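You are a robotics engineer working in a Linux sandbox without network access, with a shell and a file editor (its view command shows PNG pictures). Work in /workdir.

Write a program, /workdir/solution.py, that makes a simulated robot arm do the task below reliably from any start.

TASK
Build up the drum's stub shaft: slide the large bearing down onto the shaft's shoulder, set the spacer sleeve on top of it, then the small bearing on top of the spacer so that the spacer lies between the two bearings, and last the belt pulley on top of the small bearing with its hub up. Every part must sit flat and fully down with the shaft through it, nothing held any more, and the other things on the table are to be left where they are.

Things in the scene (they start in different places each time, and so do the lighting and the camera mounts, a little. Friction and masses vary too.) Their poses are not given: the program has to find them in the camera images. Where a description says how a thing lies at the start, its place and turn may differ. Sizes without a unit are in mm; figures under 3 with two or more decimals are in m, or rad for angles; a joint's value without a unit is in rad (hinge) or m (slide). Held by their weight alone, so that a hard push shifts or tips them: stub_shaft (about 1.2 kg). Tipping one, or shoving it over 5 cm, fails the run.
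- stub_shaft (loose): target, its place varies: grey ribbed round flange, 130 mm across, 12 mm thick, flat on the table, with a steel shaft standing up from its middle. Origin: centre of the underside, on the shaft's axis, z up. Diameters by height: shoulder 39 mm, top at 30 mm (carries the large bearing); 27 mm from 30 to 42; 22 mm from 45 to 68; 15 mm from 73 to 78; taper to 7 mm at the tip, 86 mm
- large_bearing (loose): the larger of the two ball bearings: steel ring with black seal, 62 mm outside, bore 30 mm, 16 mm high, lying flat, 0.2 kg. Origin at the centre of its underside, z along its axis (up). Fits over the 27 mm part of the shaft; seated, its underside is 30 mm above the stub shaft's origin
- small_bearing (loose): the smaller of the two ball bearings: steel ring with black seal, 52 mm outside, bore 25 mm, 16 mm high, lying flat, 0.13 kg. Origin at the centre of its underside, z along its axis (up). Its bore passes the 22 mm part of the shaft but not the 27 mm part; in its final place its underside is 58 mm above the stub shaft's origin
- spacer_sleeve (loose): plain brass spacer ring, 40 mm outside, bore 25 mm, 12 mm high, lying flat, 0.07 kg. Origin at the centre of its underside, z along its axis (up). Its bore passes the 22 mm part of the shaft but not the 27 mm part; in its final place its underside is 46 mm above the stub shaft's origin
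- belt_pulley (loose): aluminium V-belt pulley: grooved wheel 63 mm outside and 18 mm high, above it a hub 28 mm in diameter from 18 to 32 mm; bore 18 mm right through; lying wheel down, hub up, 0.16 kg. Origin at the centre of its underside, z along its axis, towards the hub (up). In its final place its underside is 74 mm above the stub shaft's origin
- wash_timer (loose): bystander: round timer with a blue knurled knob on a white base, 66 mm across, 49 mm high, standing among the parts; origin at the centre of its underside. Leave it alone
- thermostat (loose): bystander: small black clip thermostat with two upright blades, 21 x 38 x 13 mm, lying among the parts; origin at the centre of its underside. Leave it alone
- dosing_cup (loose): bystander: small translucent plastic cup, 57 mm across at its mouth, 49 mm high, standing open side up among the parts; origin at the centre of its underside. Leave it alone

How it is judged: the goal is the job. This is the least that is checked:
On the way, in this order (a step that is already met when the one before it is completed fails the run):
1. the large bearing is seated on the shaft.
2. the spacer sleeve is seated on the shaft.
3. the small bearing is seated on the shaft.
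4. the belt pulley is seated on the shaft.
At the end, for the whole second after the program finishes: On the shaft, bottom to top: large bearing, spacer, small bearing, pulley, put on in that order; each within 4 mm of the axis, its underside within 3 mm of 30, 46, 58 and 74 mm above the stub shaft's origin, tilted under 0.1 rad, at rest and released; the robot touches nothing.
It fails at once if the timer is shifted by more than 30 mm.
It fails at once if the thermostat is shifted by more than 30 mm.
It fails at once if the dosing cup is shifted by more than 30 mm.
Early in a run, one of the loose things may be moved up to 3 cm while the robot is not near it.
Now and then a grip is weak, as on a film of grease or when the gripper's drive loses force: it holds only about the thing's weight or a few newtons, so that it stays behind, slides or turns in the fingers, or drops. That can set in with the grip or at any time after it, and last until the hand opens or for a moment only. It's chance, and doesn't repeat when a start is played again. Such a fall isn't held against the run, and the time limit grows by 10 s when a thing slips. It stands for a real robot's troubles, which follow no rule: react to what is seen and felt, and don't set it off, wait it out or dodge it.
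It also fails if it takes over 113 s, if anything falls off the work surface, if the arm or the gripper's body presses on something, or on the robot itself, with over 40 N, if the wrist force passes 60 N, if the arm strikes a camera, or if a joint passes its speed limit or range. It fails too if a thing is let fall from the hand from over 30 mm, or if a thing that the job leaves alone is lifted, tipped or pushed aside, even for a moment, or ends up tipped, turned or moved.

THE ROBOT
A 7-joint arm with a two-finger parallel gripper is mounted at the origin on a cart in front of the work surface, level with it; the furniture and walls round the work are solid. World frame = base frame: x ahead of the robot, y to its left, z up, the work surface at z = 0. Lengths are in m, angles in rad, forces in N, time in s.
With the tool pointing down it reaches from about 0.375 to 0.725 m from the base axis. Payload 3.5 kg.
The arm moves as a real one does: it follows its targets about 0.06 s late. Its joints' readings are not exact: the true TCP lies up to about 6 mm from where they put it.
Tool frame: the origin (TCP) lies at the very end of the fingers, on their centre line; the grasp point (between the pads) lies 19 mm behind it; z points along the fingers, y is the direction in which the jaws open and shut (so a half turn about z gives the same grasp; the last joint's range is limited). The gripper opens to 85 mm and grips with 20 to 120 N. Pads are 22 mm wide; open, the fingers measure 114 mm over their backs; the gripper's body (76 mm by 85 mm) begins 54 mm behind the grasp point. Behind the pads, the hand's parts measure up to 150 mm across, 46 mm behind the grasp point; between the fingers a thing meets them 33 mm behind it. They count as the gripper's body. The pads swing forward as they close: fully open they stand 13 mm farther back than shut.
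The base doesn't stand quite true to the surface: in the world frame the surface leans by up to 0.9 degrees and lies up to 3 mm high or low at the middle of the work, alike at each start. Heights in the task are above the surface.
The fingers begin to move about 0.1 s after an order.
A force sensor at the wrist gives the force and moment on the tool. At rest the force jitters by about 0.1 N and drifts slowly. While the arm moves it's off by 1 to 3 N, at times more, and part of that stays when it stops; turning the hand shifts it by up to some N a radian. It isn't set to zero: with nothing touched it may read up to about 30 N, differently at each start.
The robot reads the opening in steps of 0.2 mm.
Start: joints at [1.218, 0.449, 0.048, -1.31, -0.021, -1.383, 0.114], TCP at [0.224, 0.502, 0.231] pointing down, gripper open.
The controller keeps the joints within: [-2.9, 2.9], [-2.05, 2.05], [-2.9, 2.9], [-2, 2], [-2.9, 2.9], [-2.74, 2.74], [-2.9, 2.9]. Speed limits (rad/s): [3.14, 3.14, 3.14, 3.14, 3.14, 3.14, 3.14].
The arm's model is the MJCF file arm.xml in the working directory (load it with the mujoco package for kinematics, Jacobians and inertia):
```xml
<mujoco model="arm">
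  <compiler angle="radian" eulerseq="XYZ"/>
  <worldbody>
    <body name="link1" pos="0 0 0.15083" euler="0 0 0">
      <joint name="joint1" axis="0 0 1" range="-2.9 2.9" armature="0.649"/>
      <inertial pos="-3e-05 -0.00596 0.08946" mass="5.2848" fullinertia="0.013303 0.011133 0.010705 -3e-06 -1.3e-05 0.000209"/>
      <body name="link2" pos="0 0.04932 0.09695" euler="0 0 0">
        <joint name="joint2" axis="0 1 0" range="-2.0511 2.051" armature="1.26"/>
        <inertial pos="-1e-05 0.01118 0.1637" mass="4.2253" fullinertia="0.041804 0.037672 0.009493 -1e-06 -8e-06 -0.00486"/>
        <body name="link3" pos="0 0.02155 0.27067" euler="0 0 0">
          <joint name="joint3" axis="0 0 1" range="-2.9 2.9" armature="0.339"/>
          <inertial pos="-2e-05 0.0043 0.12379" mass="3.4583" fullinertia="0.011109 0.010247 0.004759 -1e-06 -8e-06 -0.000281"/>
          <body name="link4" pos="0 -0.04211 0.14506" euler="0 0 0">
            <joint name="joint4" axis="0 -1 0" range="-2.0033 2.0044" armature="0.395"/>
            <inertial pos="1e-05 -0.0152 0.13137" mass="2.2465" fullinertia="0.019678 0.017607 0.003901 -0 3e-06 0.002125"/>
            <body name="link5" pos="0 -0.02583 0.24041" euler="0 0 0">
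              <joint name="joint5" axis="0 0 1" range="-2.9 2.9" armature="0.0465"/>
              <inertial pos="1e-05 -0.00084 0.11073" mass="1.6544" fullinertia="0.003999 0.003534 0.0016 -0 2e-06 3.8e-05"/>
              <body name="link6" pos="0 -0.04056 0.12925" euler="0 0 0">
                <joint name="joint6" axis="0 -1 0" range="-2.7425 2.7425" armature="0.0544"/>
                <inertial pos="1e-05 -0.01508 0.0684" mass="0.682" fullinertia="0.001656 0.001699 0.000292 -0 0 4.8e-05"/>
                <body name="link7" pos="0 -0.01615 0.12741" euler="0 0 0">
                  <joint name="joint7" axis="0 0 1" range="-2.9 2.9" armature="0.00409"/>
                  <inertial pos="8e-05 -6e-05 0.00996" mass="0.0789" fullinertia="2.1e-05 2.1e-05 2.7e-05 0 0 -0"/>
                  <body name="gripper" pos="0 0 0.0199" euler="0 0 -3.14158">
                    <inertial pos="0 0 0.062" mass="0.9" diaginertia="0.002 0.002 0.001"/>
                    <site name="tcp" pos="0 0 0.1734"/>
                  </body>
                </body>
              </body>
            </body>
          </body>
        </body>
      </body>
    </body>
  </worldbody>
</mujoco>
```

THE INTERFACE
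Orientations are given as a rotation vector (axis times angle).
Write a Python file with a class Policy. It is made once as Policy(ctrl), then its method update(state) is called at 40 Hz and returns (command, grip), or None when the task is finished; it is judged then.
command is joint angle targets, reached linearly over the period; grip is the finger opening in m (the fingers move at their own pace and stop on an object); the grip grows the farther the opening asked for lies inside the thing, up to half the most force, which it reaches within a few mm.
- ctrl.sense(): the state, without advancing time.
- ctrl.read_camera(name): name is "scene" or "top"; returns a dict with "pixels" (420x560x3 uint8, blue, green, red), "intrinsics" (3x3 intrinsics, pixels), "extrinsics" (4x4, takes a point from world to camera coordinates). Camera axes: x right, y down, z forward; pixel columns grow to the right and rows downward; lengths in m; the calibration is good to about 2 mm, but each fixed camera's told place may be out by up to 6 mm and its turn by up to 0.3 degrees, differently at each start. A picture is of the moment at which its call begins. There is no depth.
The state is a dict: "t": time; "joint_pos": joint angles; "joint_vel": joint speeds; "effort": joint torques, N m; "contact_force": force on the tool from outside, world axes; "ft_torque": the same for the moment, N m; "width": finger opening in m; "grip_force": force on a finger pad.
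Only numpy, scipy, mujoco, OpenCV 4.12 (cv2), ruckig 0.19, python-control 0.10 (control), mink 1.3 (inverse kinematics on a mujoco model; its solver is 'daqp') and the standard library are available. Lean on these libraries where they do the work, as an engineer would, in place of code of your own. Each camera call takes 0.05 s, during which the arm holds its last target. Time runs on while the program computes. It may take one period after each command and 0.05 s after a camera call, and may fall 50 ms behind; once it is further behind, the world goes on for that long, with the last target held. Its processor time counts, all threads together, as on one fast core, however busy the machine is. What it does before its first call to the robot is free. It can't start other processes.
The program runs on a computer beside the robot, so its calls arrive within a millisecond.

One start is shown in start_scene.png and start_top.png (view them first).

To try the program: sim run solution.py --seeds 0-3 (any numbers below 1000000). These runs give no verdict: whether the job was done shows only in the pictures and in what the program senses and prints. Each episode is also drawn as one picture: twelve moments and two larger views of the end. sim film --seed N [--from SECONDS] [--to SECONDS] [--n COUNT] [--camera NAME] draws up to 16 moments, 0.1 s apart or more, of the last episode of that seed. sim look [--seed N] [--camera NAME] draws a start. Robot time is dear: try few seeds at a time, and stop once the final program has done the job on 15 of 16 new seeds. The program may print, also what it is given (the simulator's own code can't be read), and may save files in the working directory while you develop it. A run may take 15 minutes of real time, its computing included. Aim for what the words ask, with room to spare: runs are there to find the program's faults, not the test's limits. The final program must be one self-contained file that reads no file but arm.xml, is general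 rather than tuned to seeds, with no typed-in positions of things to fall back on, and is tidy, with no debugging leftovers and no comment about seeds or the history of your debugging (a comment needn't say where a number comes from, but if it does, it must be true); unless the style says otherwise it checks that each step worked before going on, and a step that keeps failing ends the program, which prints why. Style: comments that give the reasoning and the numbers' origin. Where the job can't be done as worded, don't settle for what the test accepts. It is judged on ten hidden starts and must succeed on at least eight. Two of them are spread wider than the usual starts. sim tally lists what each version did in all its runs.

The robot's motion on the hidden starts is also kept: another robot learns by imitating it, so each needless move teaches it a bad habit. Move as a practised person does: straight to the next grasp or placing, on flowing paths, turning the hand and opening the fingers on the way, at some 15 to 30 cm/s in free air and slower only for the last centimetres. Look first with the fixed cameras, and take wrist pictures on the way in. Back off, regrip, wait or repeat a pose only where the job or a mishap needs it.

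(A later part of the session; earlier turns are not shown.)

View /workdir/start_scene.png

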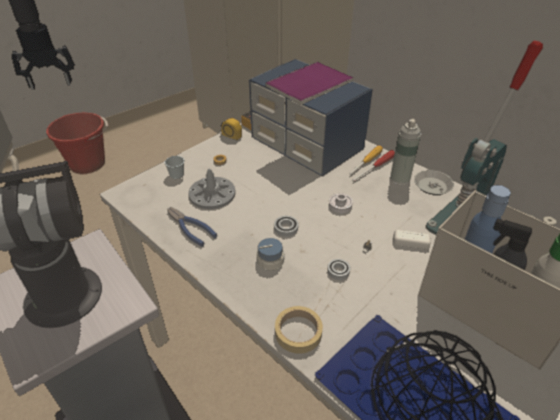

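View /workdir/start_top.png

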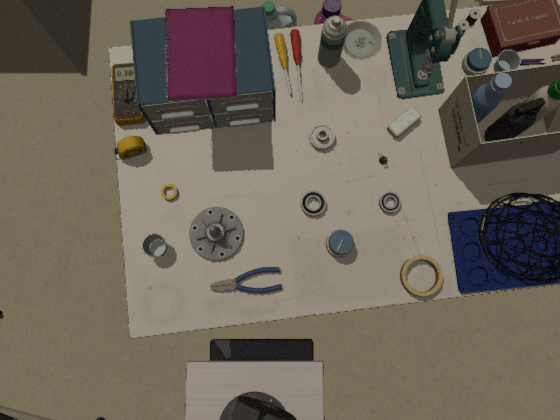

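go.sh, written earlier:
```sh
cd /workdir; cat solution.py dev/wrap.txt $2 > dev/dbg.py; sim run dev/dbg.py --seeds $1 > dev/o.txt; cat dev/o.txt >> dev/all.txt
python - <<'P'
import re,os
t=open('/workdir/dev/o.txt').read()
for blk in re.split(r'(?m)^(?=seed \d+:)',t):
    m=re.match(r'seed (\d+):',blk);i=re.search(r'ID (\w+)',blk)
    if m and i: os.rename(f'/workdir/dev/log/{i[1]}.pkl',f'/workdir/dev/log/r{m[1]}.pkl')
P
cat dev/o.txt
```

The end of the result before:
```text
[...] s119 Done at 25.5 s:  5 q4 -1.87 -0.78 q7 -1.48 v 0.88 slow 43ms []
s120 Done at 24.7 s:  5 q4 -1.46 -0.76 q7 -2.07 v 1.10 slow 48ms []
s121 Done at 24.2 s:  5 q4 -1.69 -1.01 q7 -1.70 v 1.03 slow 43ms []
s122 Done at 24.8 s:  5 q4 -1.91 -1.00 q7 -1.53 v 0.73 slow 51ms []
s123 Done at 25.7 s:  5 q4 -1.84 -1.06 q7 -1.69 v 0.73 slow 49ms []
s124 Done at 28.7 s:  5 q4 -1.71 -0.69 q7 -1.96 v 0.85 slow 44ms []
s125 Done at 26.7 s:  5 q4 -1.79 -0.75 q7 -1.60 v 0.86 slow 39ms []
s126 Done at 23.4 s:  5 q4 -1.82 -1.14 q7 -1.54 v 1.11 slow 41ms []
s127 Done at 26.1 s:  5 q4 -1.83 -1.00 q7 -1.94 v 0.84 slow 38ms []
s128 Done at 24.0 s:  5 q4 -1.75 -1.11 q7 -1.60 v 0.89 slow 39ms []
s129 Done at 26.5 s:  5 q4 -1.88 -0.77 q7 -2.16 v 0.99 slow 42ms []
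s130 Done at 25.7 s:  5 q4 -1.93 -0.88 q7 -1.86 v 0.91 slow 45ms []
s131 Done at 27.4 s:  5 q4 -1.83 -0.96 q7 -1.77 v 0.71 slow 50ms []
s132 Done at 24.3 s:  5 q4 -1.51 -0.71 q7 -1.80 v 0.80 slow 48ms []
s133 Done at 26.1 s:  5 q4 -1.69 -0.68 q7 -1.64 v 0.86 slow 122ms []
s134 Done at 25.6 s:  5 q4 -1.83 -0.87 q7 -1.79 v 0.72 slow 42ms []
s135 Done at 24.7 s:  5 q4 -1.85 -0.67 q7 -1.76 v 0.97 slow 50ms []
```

```bash
cd /workdir && md5sum solution.py && sim run solution.py --seeds 200-203 2>&1 | tail -60
```

```text
12abe1f674848b026c89002a18141110  solution.py
seed 200: ran (32.99 s, 1.02 s of it while the program computed)
  peaks (forces smoothed over 0.04 s; joint_speed as a share of its limit): {'wrist_N': 13.5, 'joint_speed': 0.25}
  printed:
    5.7 s, large bearing: it slipped out of the fingers
    11.5 s, large bearing: seated, felt -0.2 mm from the height expected
    17.5 s, spacer: seated, felt -0.1 mm from the height expected
    24.2 s, small bearing: seated, felt -0.7 mm from the height expected
    31.0 s, pulley: seated, felt -0.7 mm from the height expected
    Done at 31.7 s: all four parts are seated
seed 201: ran (31.17 s, 0.82 s of it while the program computed)
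  peaks (forces smoothed over 0.04 s; joint_speed as a share of its limit): {'wrist_N': 15.94, 'joint_speed': 0.24}
  printed:
    10.6 s, large bearing: seated, felt -0.3 mm from the height expected
    16.8 s, spacer: seated, felt +0.6 mm from the height expected
    22.1 s, small bearing: seated, felt -0.1 mm from the height expected
    29.1 s, pulley: seated, felt +0.3 mm from the height expected
    Done at 29.9 s: all four parts are seated
seed 202: ran (29.09 s, 0.87 s of it while the program computed)
  peaks (forces smoothed over 0.04 s; joint_speed as a share of its limit): {'wrist_N': 19.71, 'joint_speed': 0.25}
  printed:
    8.8 s, large bearing: seated, felt -0.2 mm from the height expected
    15.8 s, spacer: seated, felt +0.1 mm from the height expected
    22.0 s, small bearing: seated, felt -0.0 mm from the height expected
    27.1 s, pulley: seated, felt +0.9 mm from the height expected
    Done at 27.8 s: all four parts are seated
seed 203: ran (29.34 s, 0.94 s of it while the program computed)
  peaks (forces smoothed over 0.04 s; joint_speed as a share of its limit): {'wrist_N': 24.21, 'joint_speed': 0.41}
  printed:
    9.9 s, large bearing: seated, felt +0.1 mm from the height expected
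    17.4 s, spacer: seated, felt -0.3 mm from the height expected
    22.6 s, small bearing: seated, felt +0.3 mm from the height expected
    27.3 s, pulley: seated, felt -0.1 mm from the height expected
    Done at 28.0 s: all four parts are seated
seed 200 drawn, picture: /workdir/pics/film_81_200.png
seed 201 drawn, picture: /workdir/pics/film_81_201.png
seed 202 drawn, picture: /workdir/pics/film_81_202.png
seed 203 drawn, picture: /workdir/pics/film_81_203.png
4 run
```

View /workdir/pics/film_81_200.png

View /workdir/pics/film_81_201.png

View /workdir/pics/film_81_202.png

View /workdir/pics/film_81_203.png

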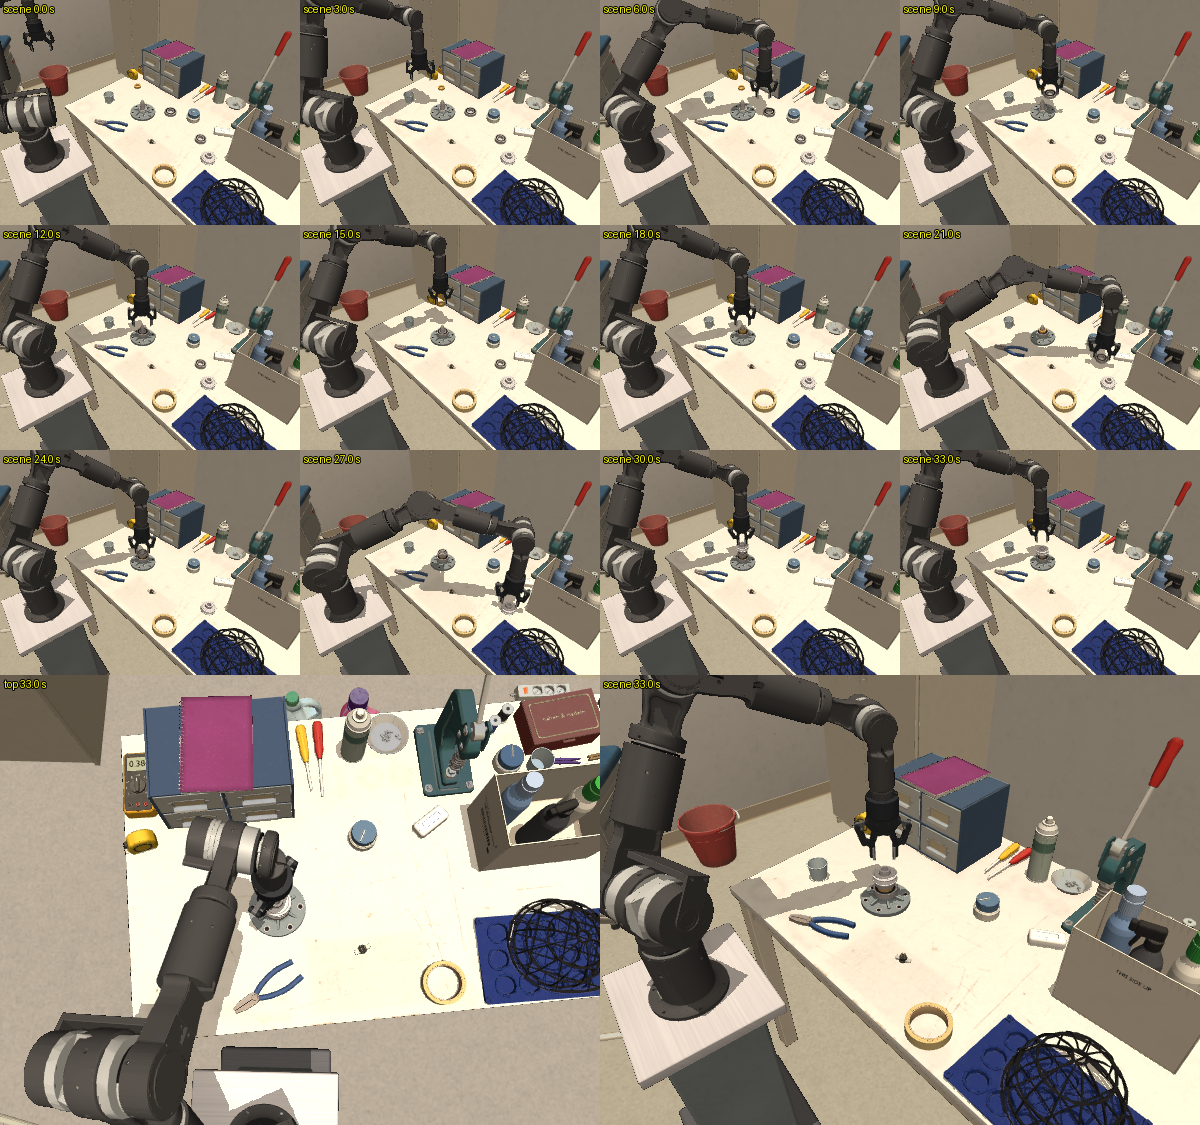

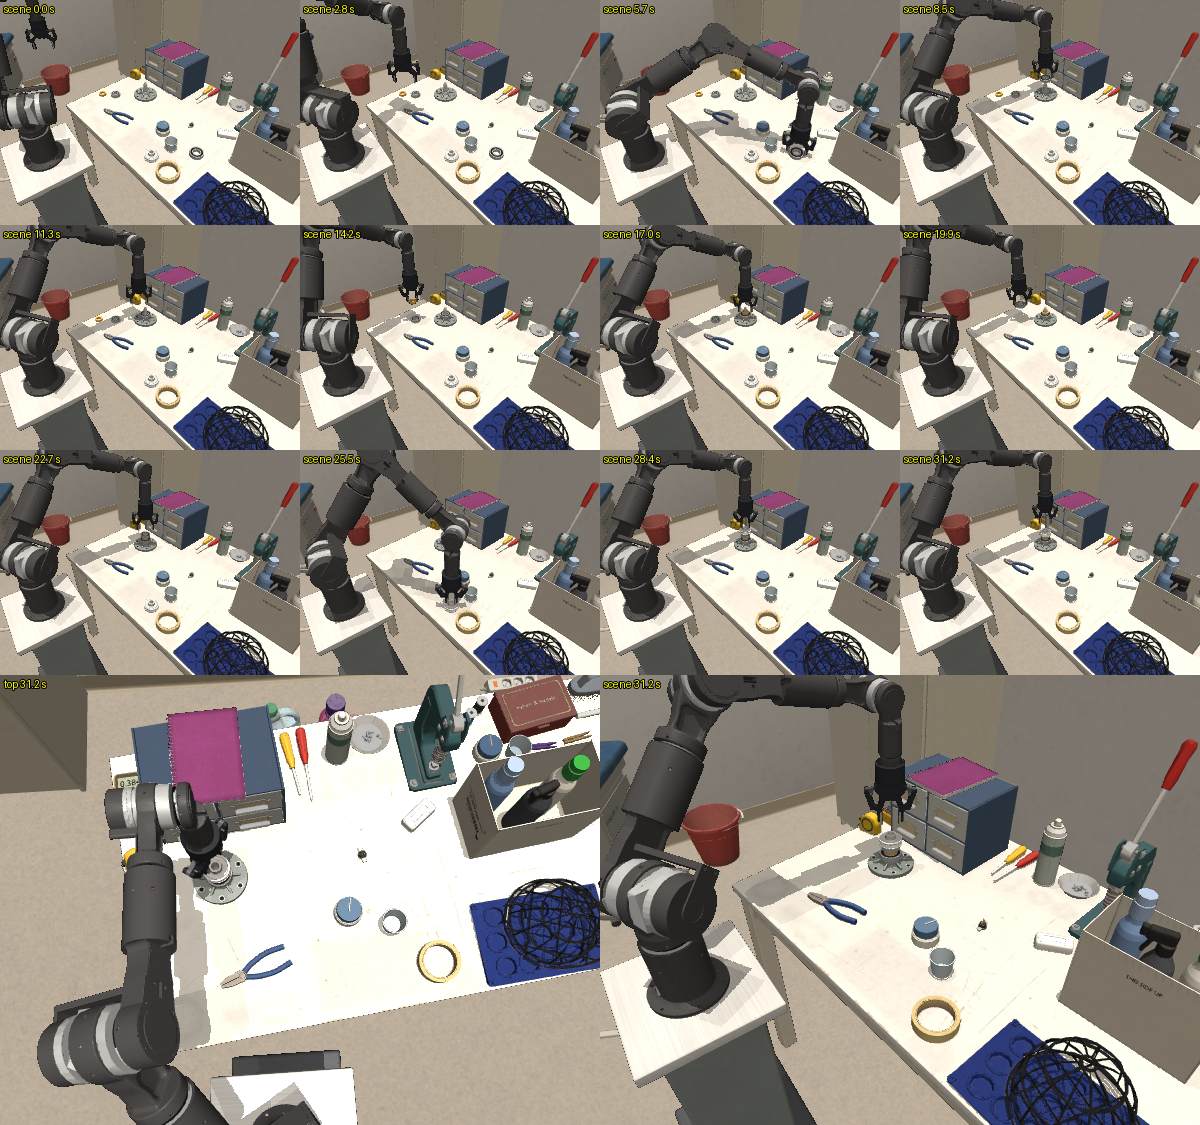

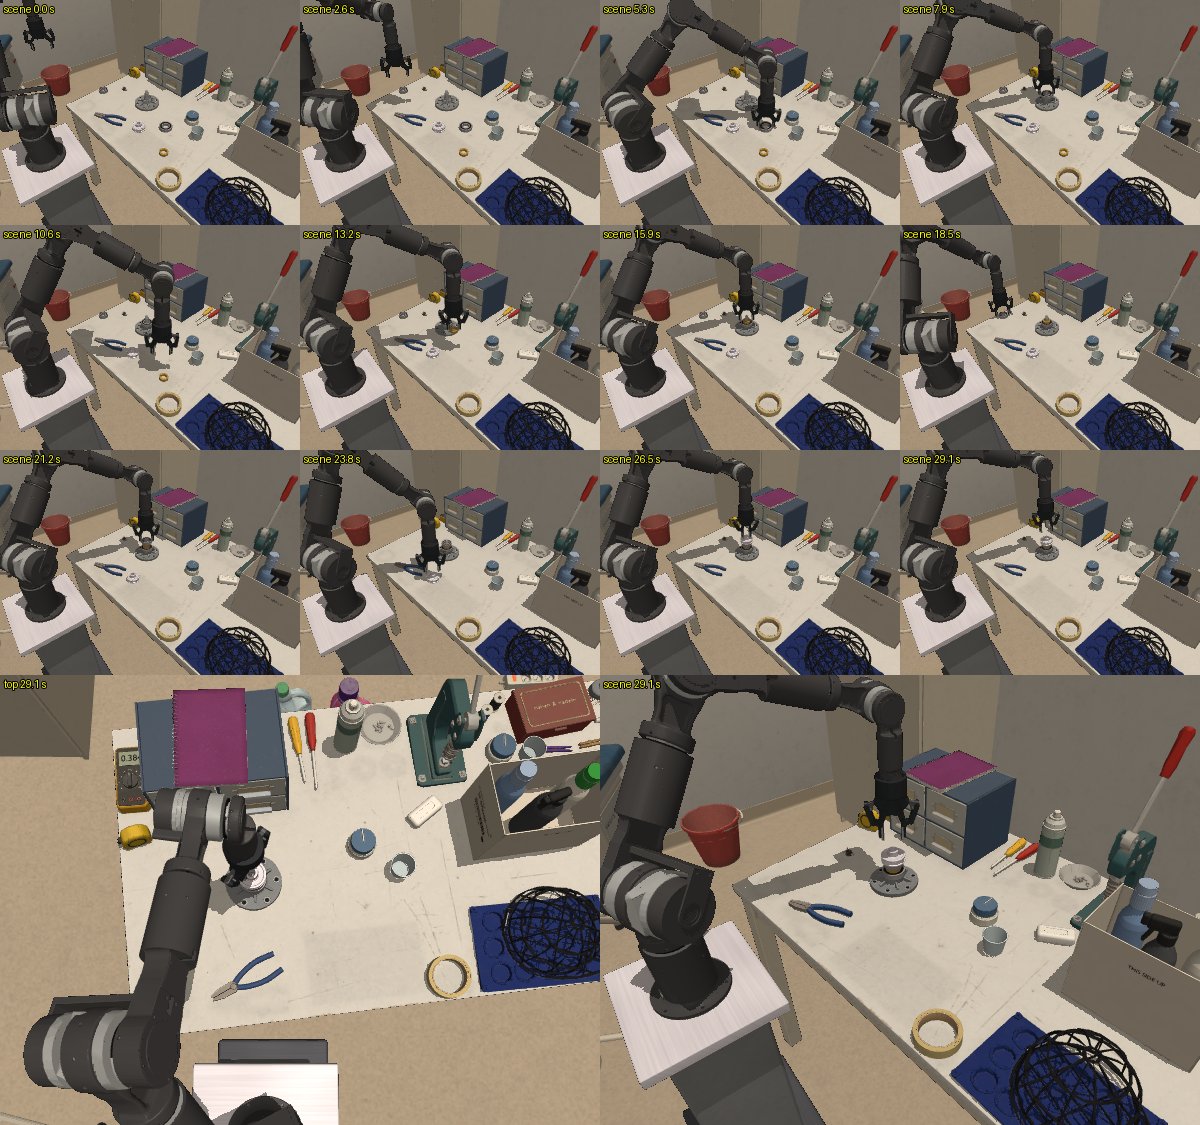

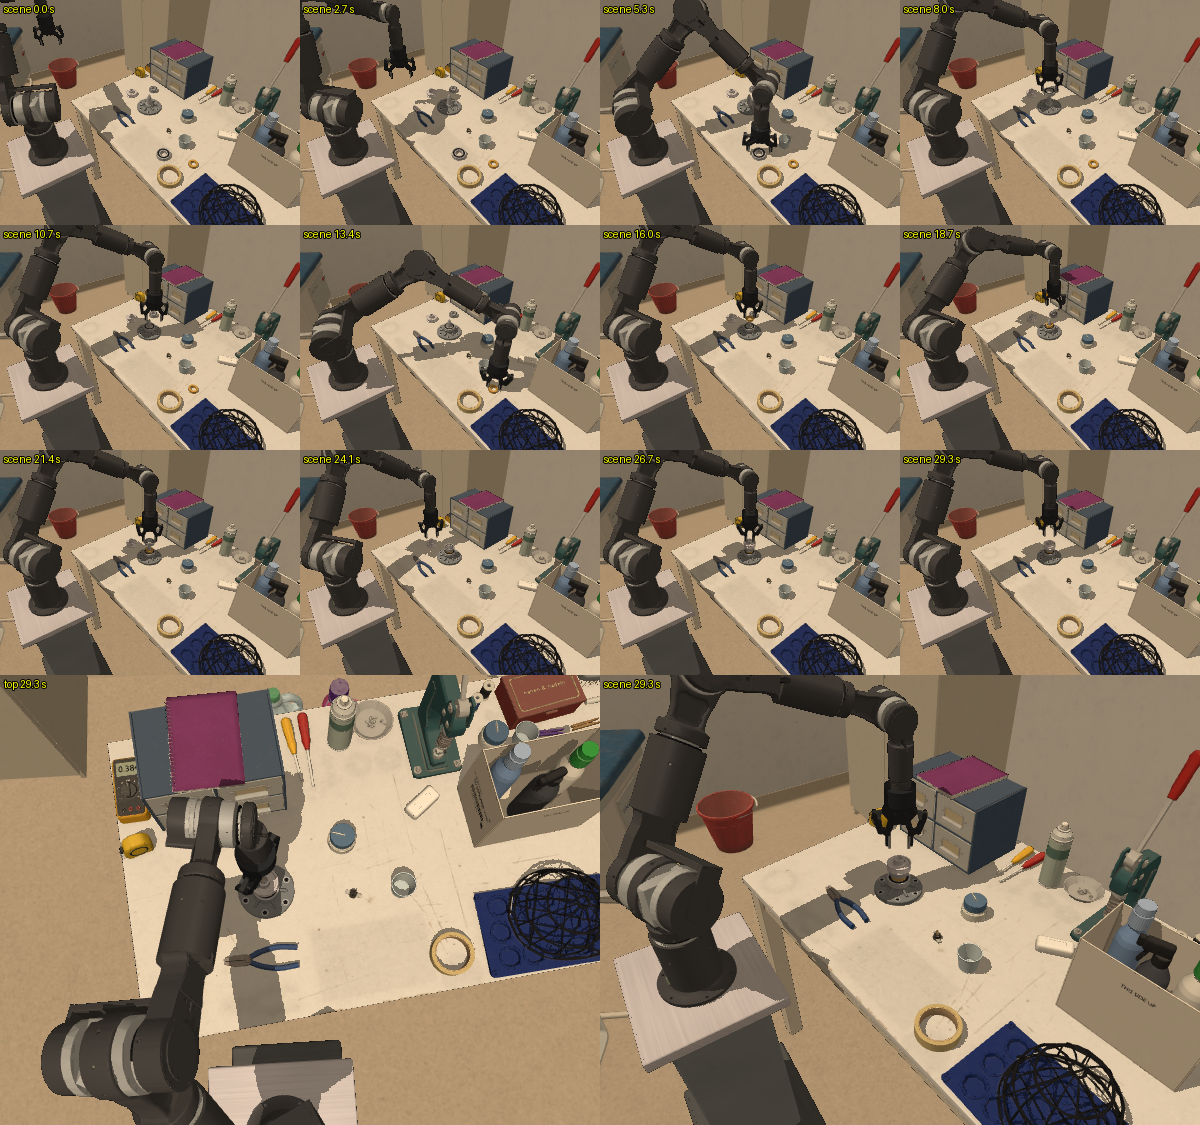

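```bash
cd /workdir && sim run solution.py --seeds 204-207 2>&1 | tail -60
```

```text
seed 204: ran (41.48 s, 2.21 s of it while the program computed)
  peaks (forces smoothed over 0.04 s; joint_speed as a share of its limit): {'wrist_N': 16.11, 'joint_speed': 0.61}
  printed:
    11.1 s, large bearing: its seat was not felt where it should be
    13.7 s, large bearing: seen to be seated
    23.0 s, spacer: seated, felt +0.1 mm from the height expected
    26.0 s, small bearing: it slipped out of the fingers
    33.7 s, small bearing: seated, felt +0.6 mm from the height expected
    39.5 s, pulley: seated, felt +0.0 mm from the height expected
    Done at 40.2 s: all four parts are seated
seed 205: ran (27.27 s, 0.84 s of it while the program computed)
  peaks (forces smoothed over 0.04 s; joint_speed as a share of its limit): {'wrist_N': 18.6, 'joint_speed': 0.37}
  printed:
    7.6 s, large bearing: seated, felt +0.5 mm from the height expected
    14.6 s, spacer: seated, felt -0.0 mm from the height expected
    20.4 s, small bearing: seated, felt +0.1 mm from the height expected
    25.2 s, pulley: seated, felt -0.3 mm from the height expected
    Done at 26.0 s: all four parts are seated
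seed 206: ran (29.17 s, 0.82 s of it while the program computed)
  peaks (forces smoothed over 0.04 s; joint_speed as a share of its limit): {'wrist_N': 15.33, 'joint_speed': 0.32}
  printed:
    9.1 s, large bearing: seated, felt -0.0 mm from the height expected
    14.8 s, spacer: seated, felt +0.0 mm from the height expected
    21.6 s, small bearing: seated, felt -0.6 mm from the height expected
    27.1 s, pulley: seated, felt -0.6 mm from the height expected
    Done at 27.9 s: all four parts are seated
seed 207: ran (34.59 s, 4.04 s of it while the program computed)
  peaks (forces smoothed over 0.04 s; joint_speed as a share of its limit): {'wrist_N': 15.72, 'joint_speed': 0.33}
  printed:
    10.3 s, large bearing: its seat was not felt where it should be
    12.9 s, large bearing: seen to be seated
    20.7 s, spacer: seated, felt +0.4 mm from the height expected
    27.1 s, small bearing: its seat was not felt where it should be
    Stopped at 32.2 s: the small bearing can't be found, or lies on its side or upside down
seed 204 drawn, picture: /workdir/pics/film_85_204.png
seed 205 drawn, picture: /workdir/pics/film_85_205.png
seed 206 drawn, picture: /workdir/pics/film_85_206.png
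seed 207 drawn, picture: /workdir/pics/film_85_207.png
4 run
```

View /workdir/pics/film_85_204.png

View /workdir/pics/film_85_207.png

```bash
cd /workdir && cat dev/go.sh dev/wrap.txt; ls dev; ls dev/log* | head -50
```

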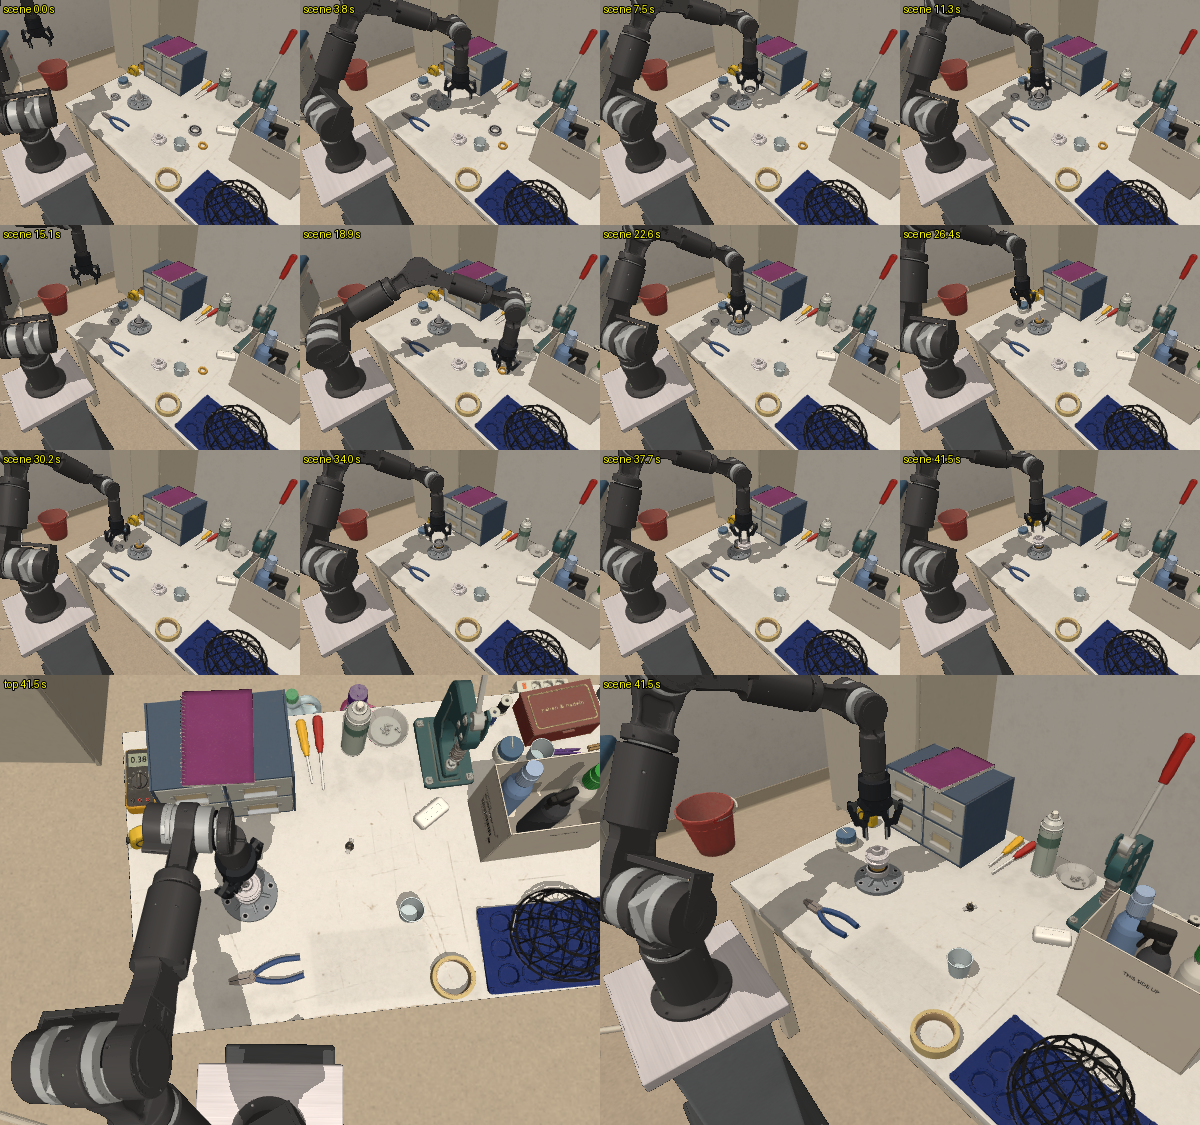

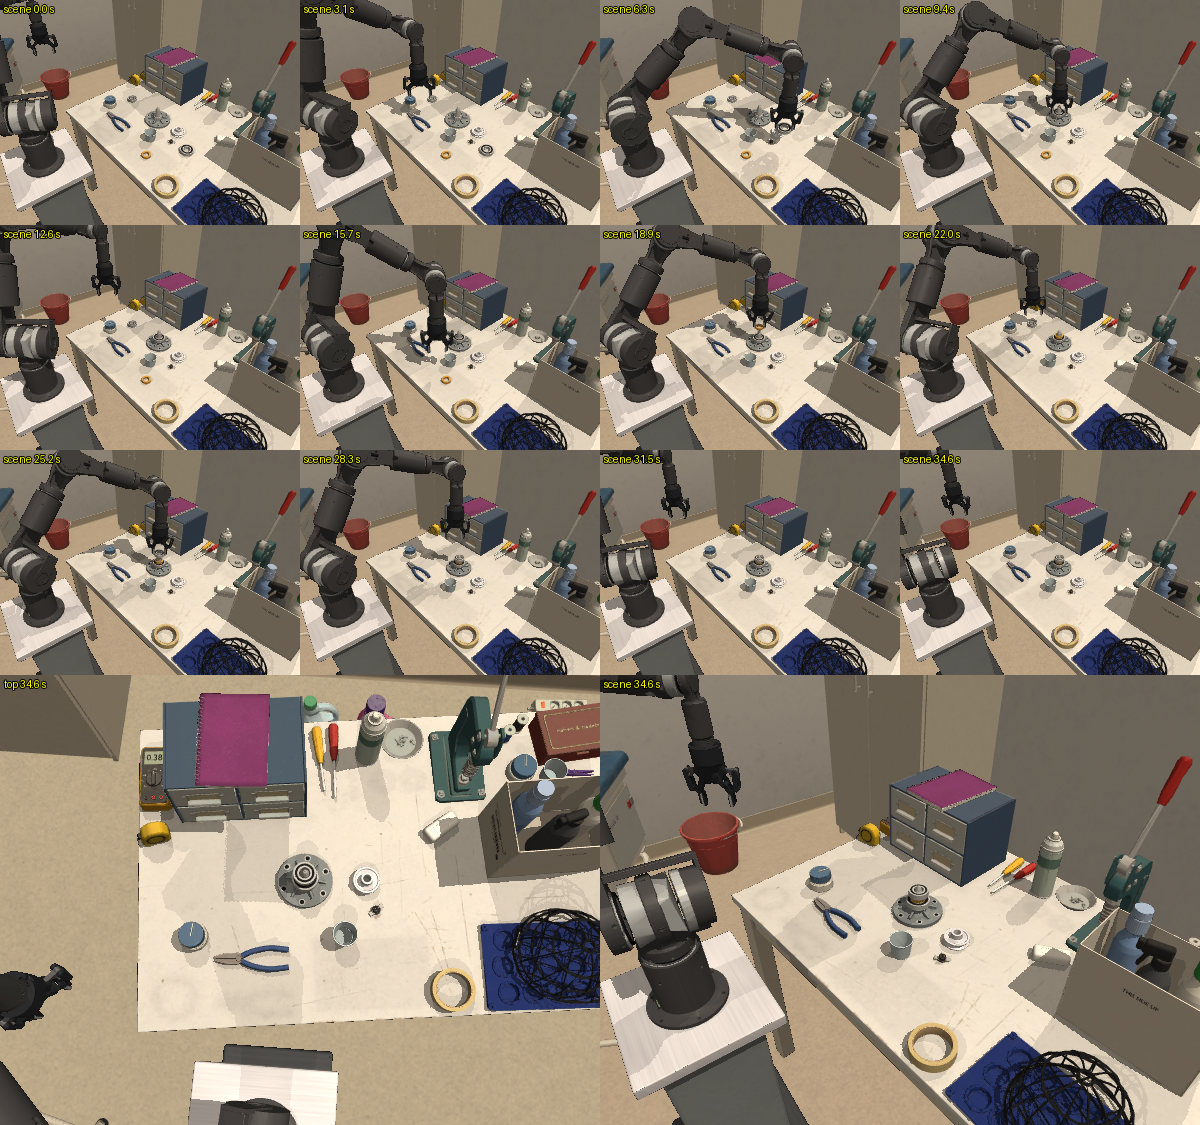

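```text
cd /workdir; cat solution.py dev/wrap.txt $2 > dev/dbg.py; sim run dev/dbg.py --seeds $1 > dev/o.txt; cat dev/o.txt >> dev/all.txt
python - <<'P'
import re,os
t=open('/workdir/dev/o.txt').read()
for blk in re.split(r'(?m)^(?=seed \d+:)',t):
    m=re.match(r'seed (\d+):',blk);i=re.search(r'ID (\w+)',blk)
    if m and i: os.rename(f'/workdir/dev/log/{i[1]}.pkl',f'/workdir/dev/log/r{m[1]}.pkl')
P
cat dev/o.txt

import pickle, zlib, traceback
np.set_printoptions(precision=2,suppress=True,linewidth=170)
_D=Drawing
class Drawing(_D):
    def search(s,reach,light):
        r=super().search(reach,light)
        if 1<np.max(reach)<30 and light is not None and ME[0].arm.time>1.5: ME[0].views.append((ME[0].arm.time,s.thing.name,r[0],crop(s.picture.colour,s.corner-12,s.size+24),s.mask,r[1]))
        return r
ME=[]
class Policy(Policy):
    def __init__(s,c):
        super().__init__(c); s.log=[]; s.pics=[]; s.views=[]; ME.append(s)
        rc=c.read_camera
        class C:
            sense=staticmethod(c.sense)
            def read_camera(_,n):
                st=c.sense(); r=rc(n); s.pics.append((n,st,r,s.belief.mean.copy())); return r
        s.ctrl=C()
    def note(s,what,thing,*a):
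        print('  %.2f'%s.arm.time,what,thing.name,*[x.name if isinstance(x,Picture) else ('%.3g'%x if isinstance(x,float) else x) for x in a],'grip',s.belief.grip*1e3)
    def update(s,st):
        try: r=super().update(st)
        except Exception: traceback.print_exc(); r=None
        a=s.arm; s.log.append((st['t'],a.target,a.tcp,a.force,np.array(st['ft_torque']),a.width,a.grip_force,np.array(st['joint_pos'])))
        if r is None:
            for n in('top','scene'): s.ctrl.read_camera(n)
            i='%08x'%zlib.crc32(np.array(s.pics[0][2]['extrinsics']).tobytes())
            pickle.dump((s.log,s.pics,s.views),open('/workdir/dev/log/%s.pkl'%i,'wb')); print('ID',i,'robot',s.belief.mean[12:18]*1e3,'shaft',s.belief.place(SHAFT))
        return r
all.txt
cap
cap.py
cmp.py
dbg.py
det.pkl
det.py
diff.py
drop.txt
drop2.txt
dry.py
go.sh
lay.txt
log
m.png
o.txt
off.py
off2.py
offa.txt
offb.txt
offs.txt
p2.py
pics.py
plot.py
probe.py
probe2.txt
ref.py
replay.py
shade.py
show.py
slid.txt
sts.py
tones.py
tune.py
v.py
v1.py
v2.py
v3_pre_tidy.py
vis.py
wrap.txt
z1.png
z2.png
z3.png
p2.pkl
probe_2604a5b5.pkl
probe_5753ac4f.pkl
r0.pkl
r1.pkl
r10.pkl
r102.pkl
r11.pkl
r111.pkl
r113.pkl
r114.pkl
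r116.pkl
r117.pkl
r118.pkl
r119.pkl
r122.pkl
r125.pkl
r2.pkl
r3.pkl
r4.pkl
r5.pkl
r6.pkl
r7.pkl
r8.pkl
r9.pkl
```

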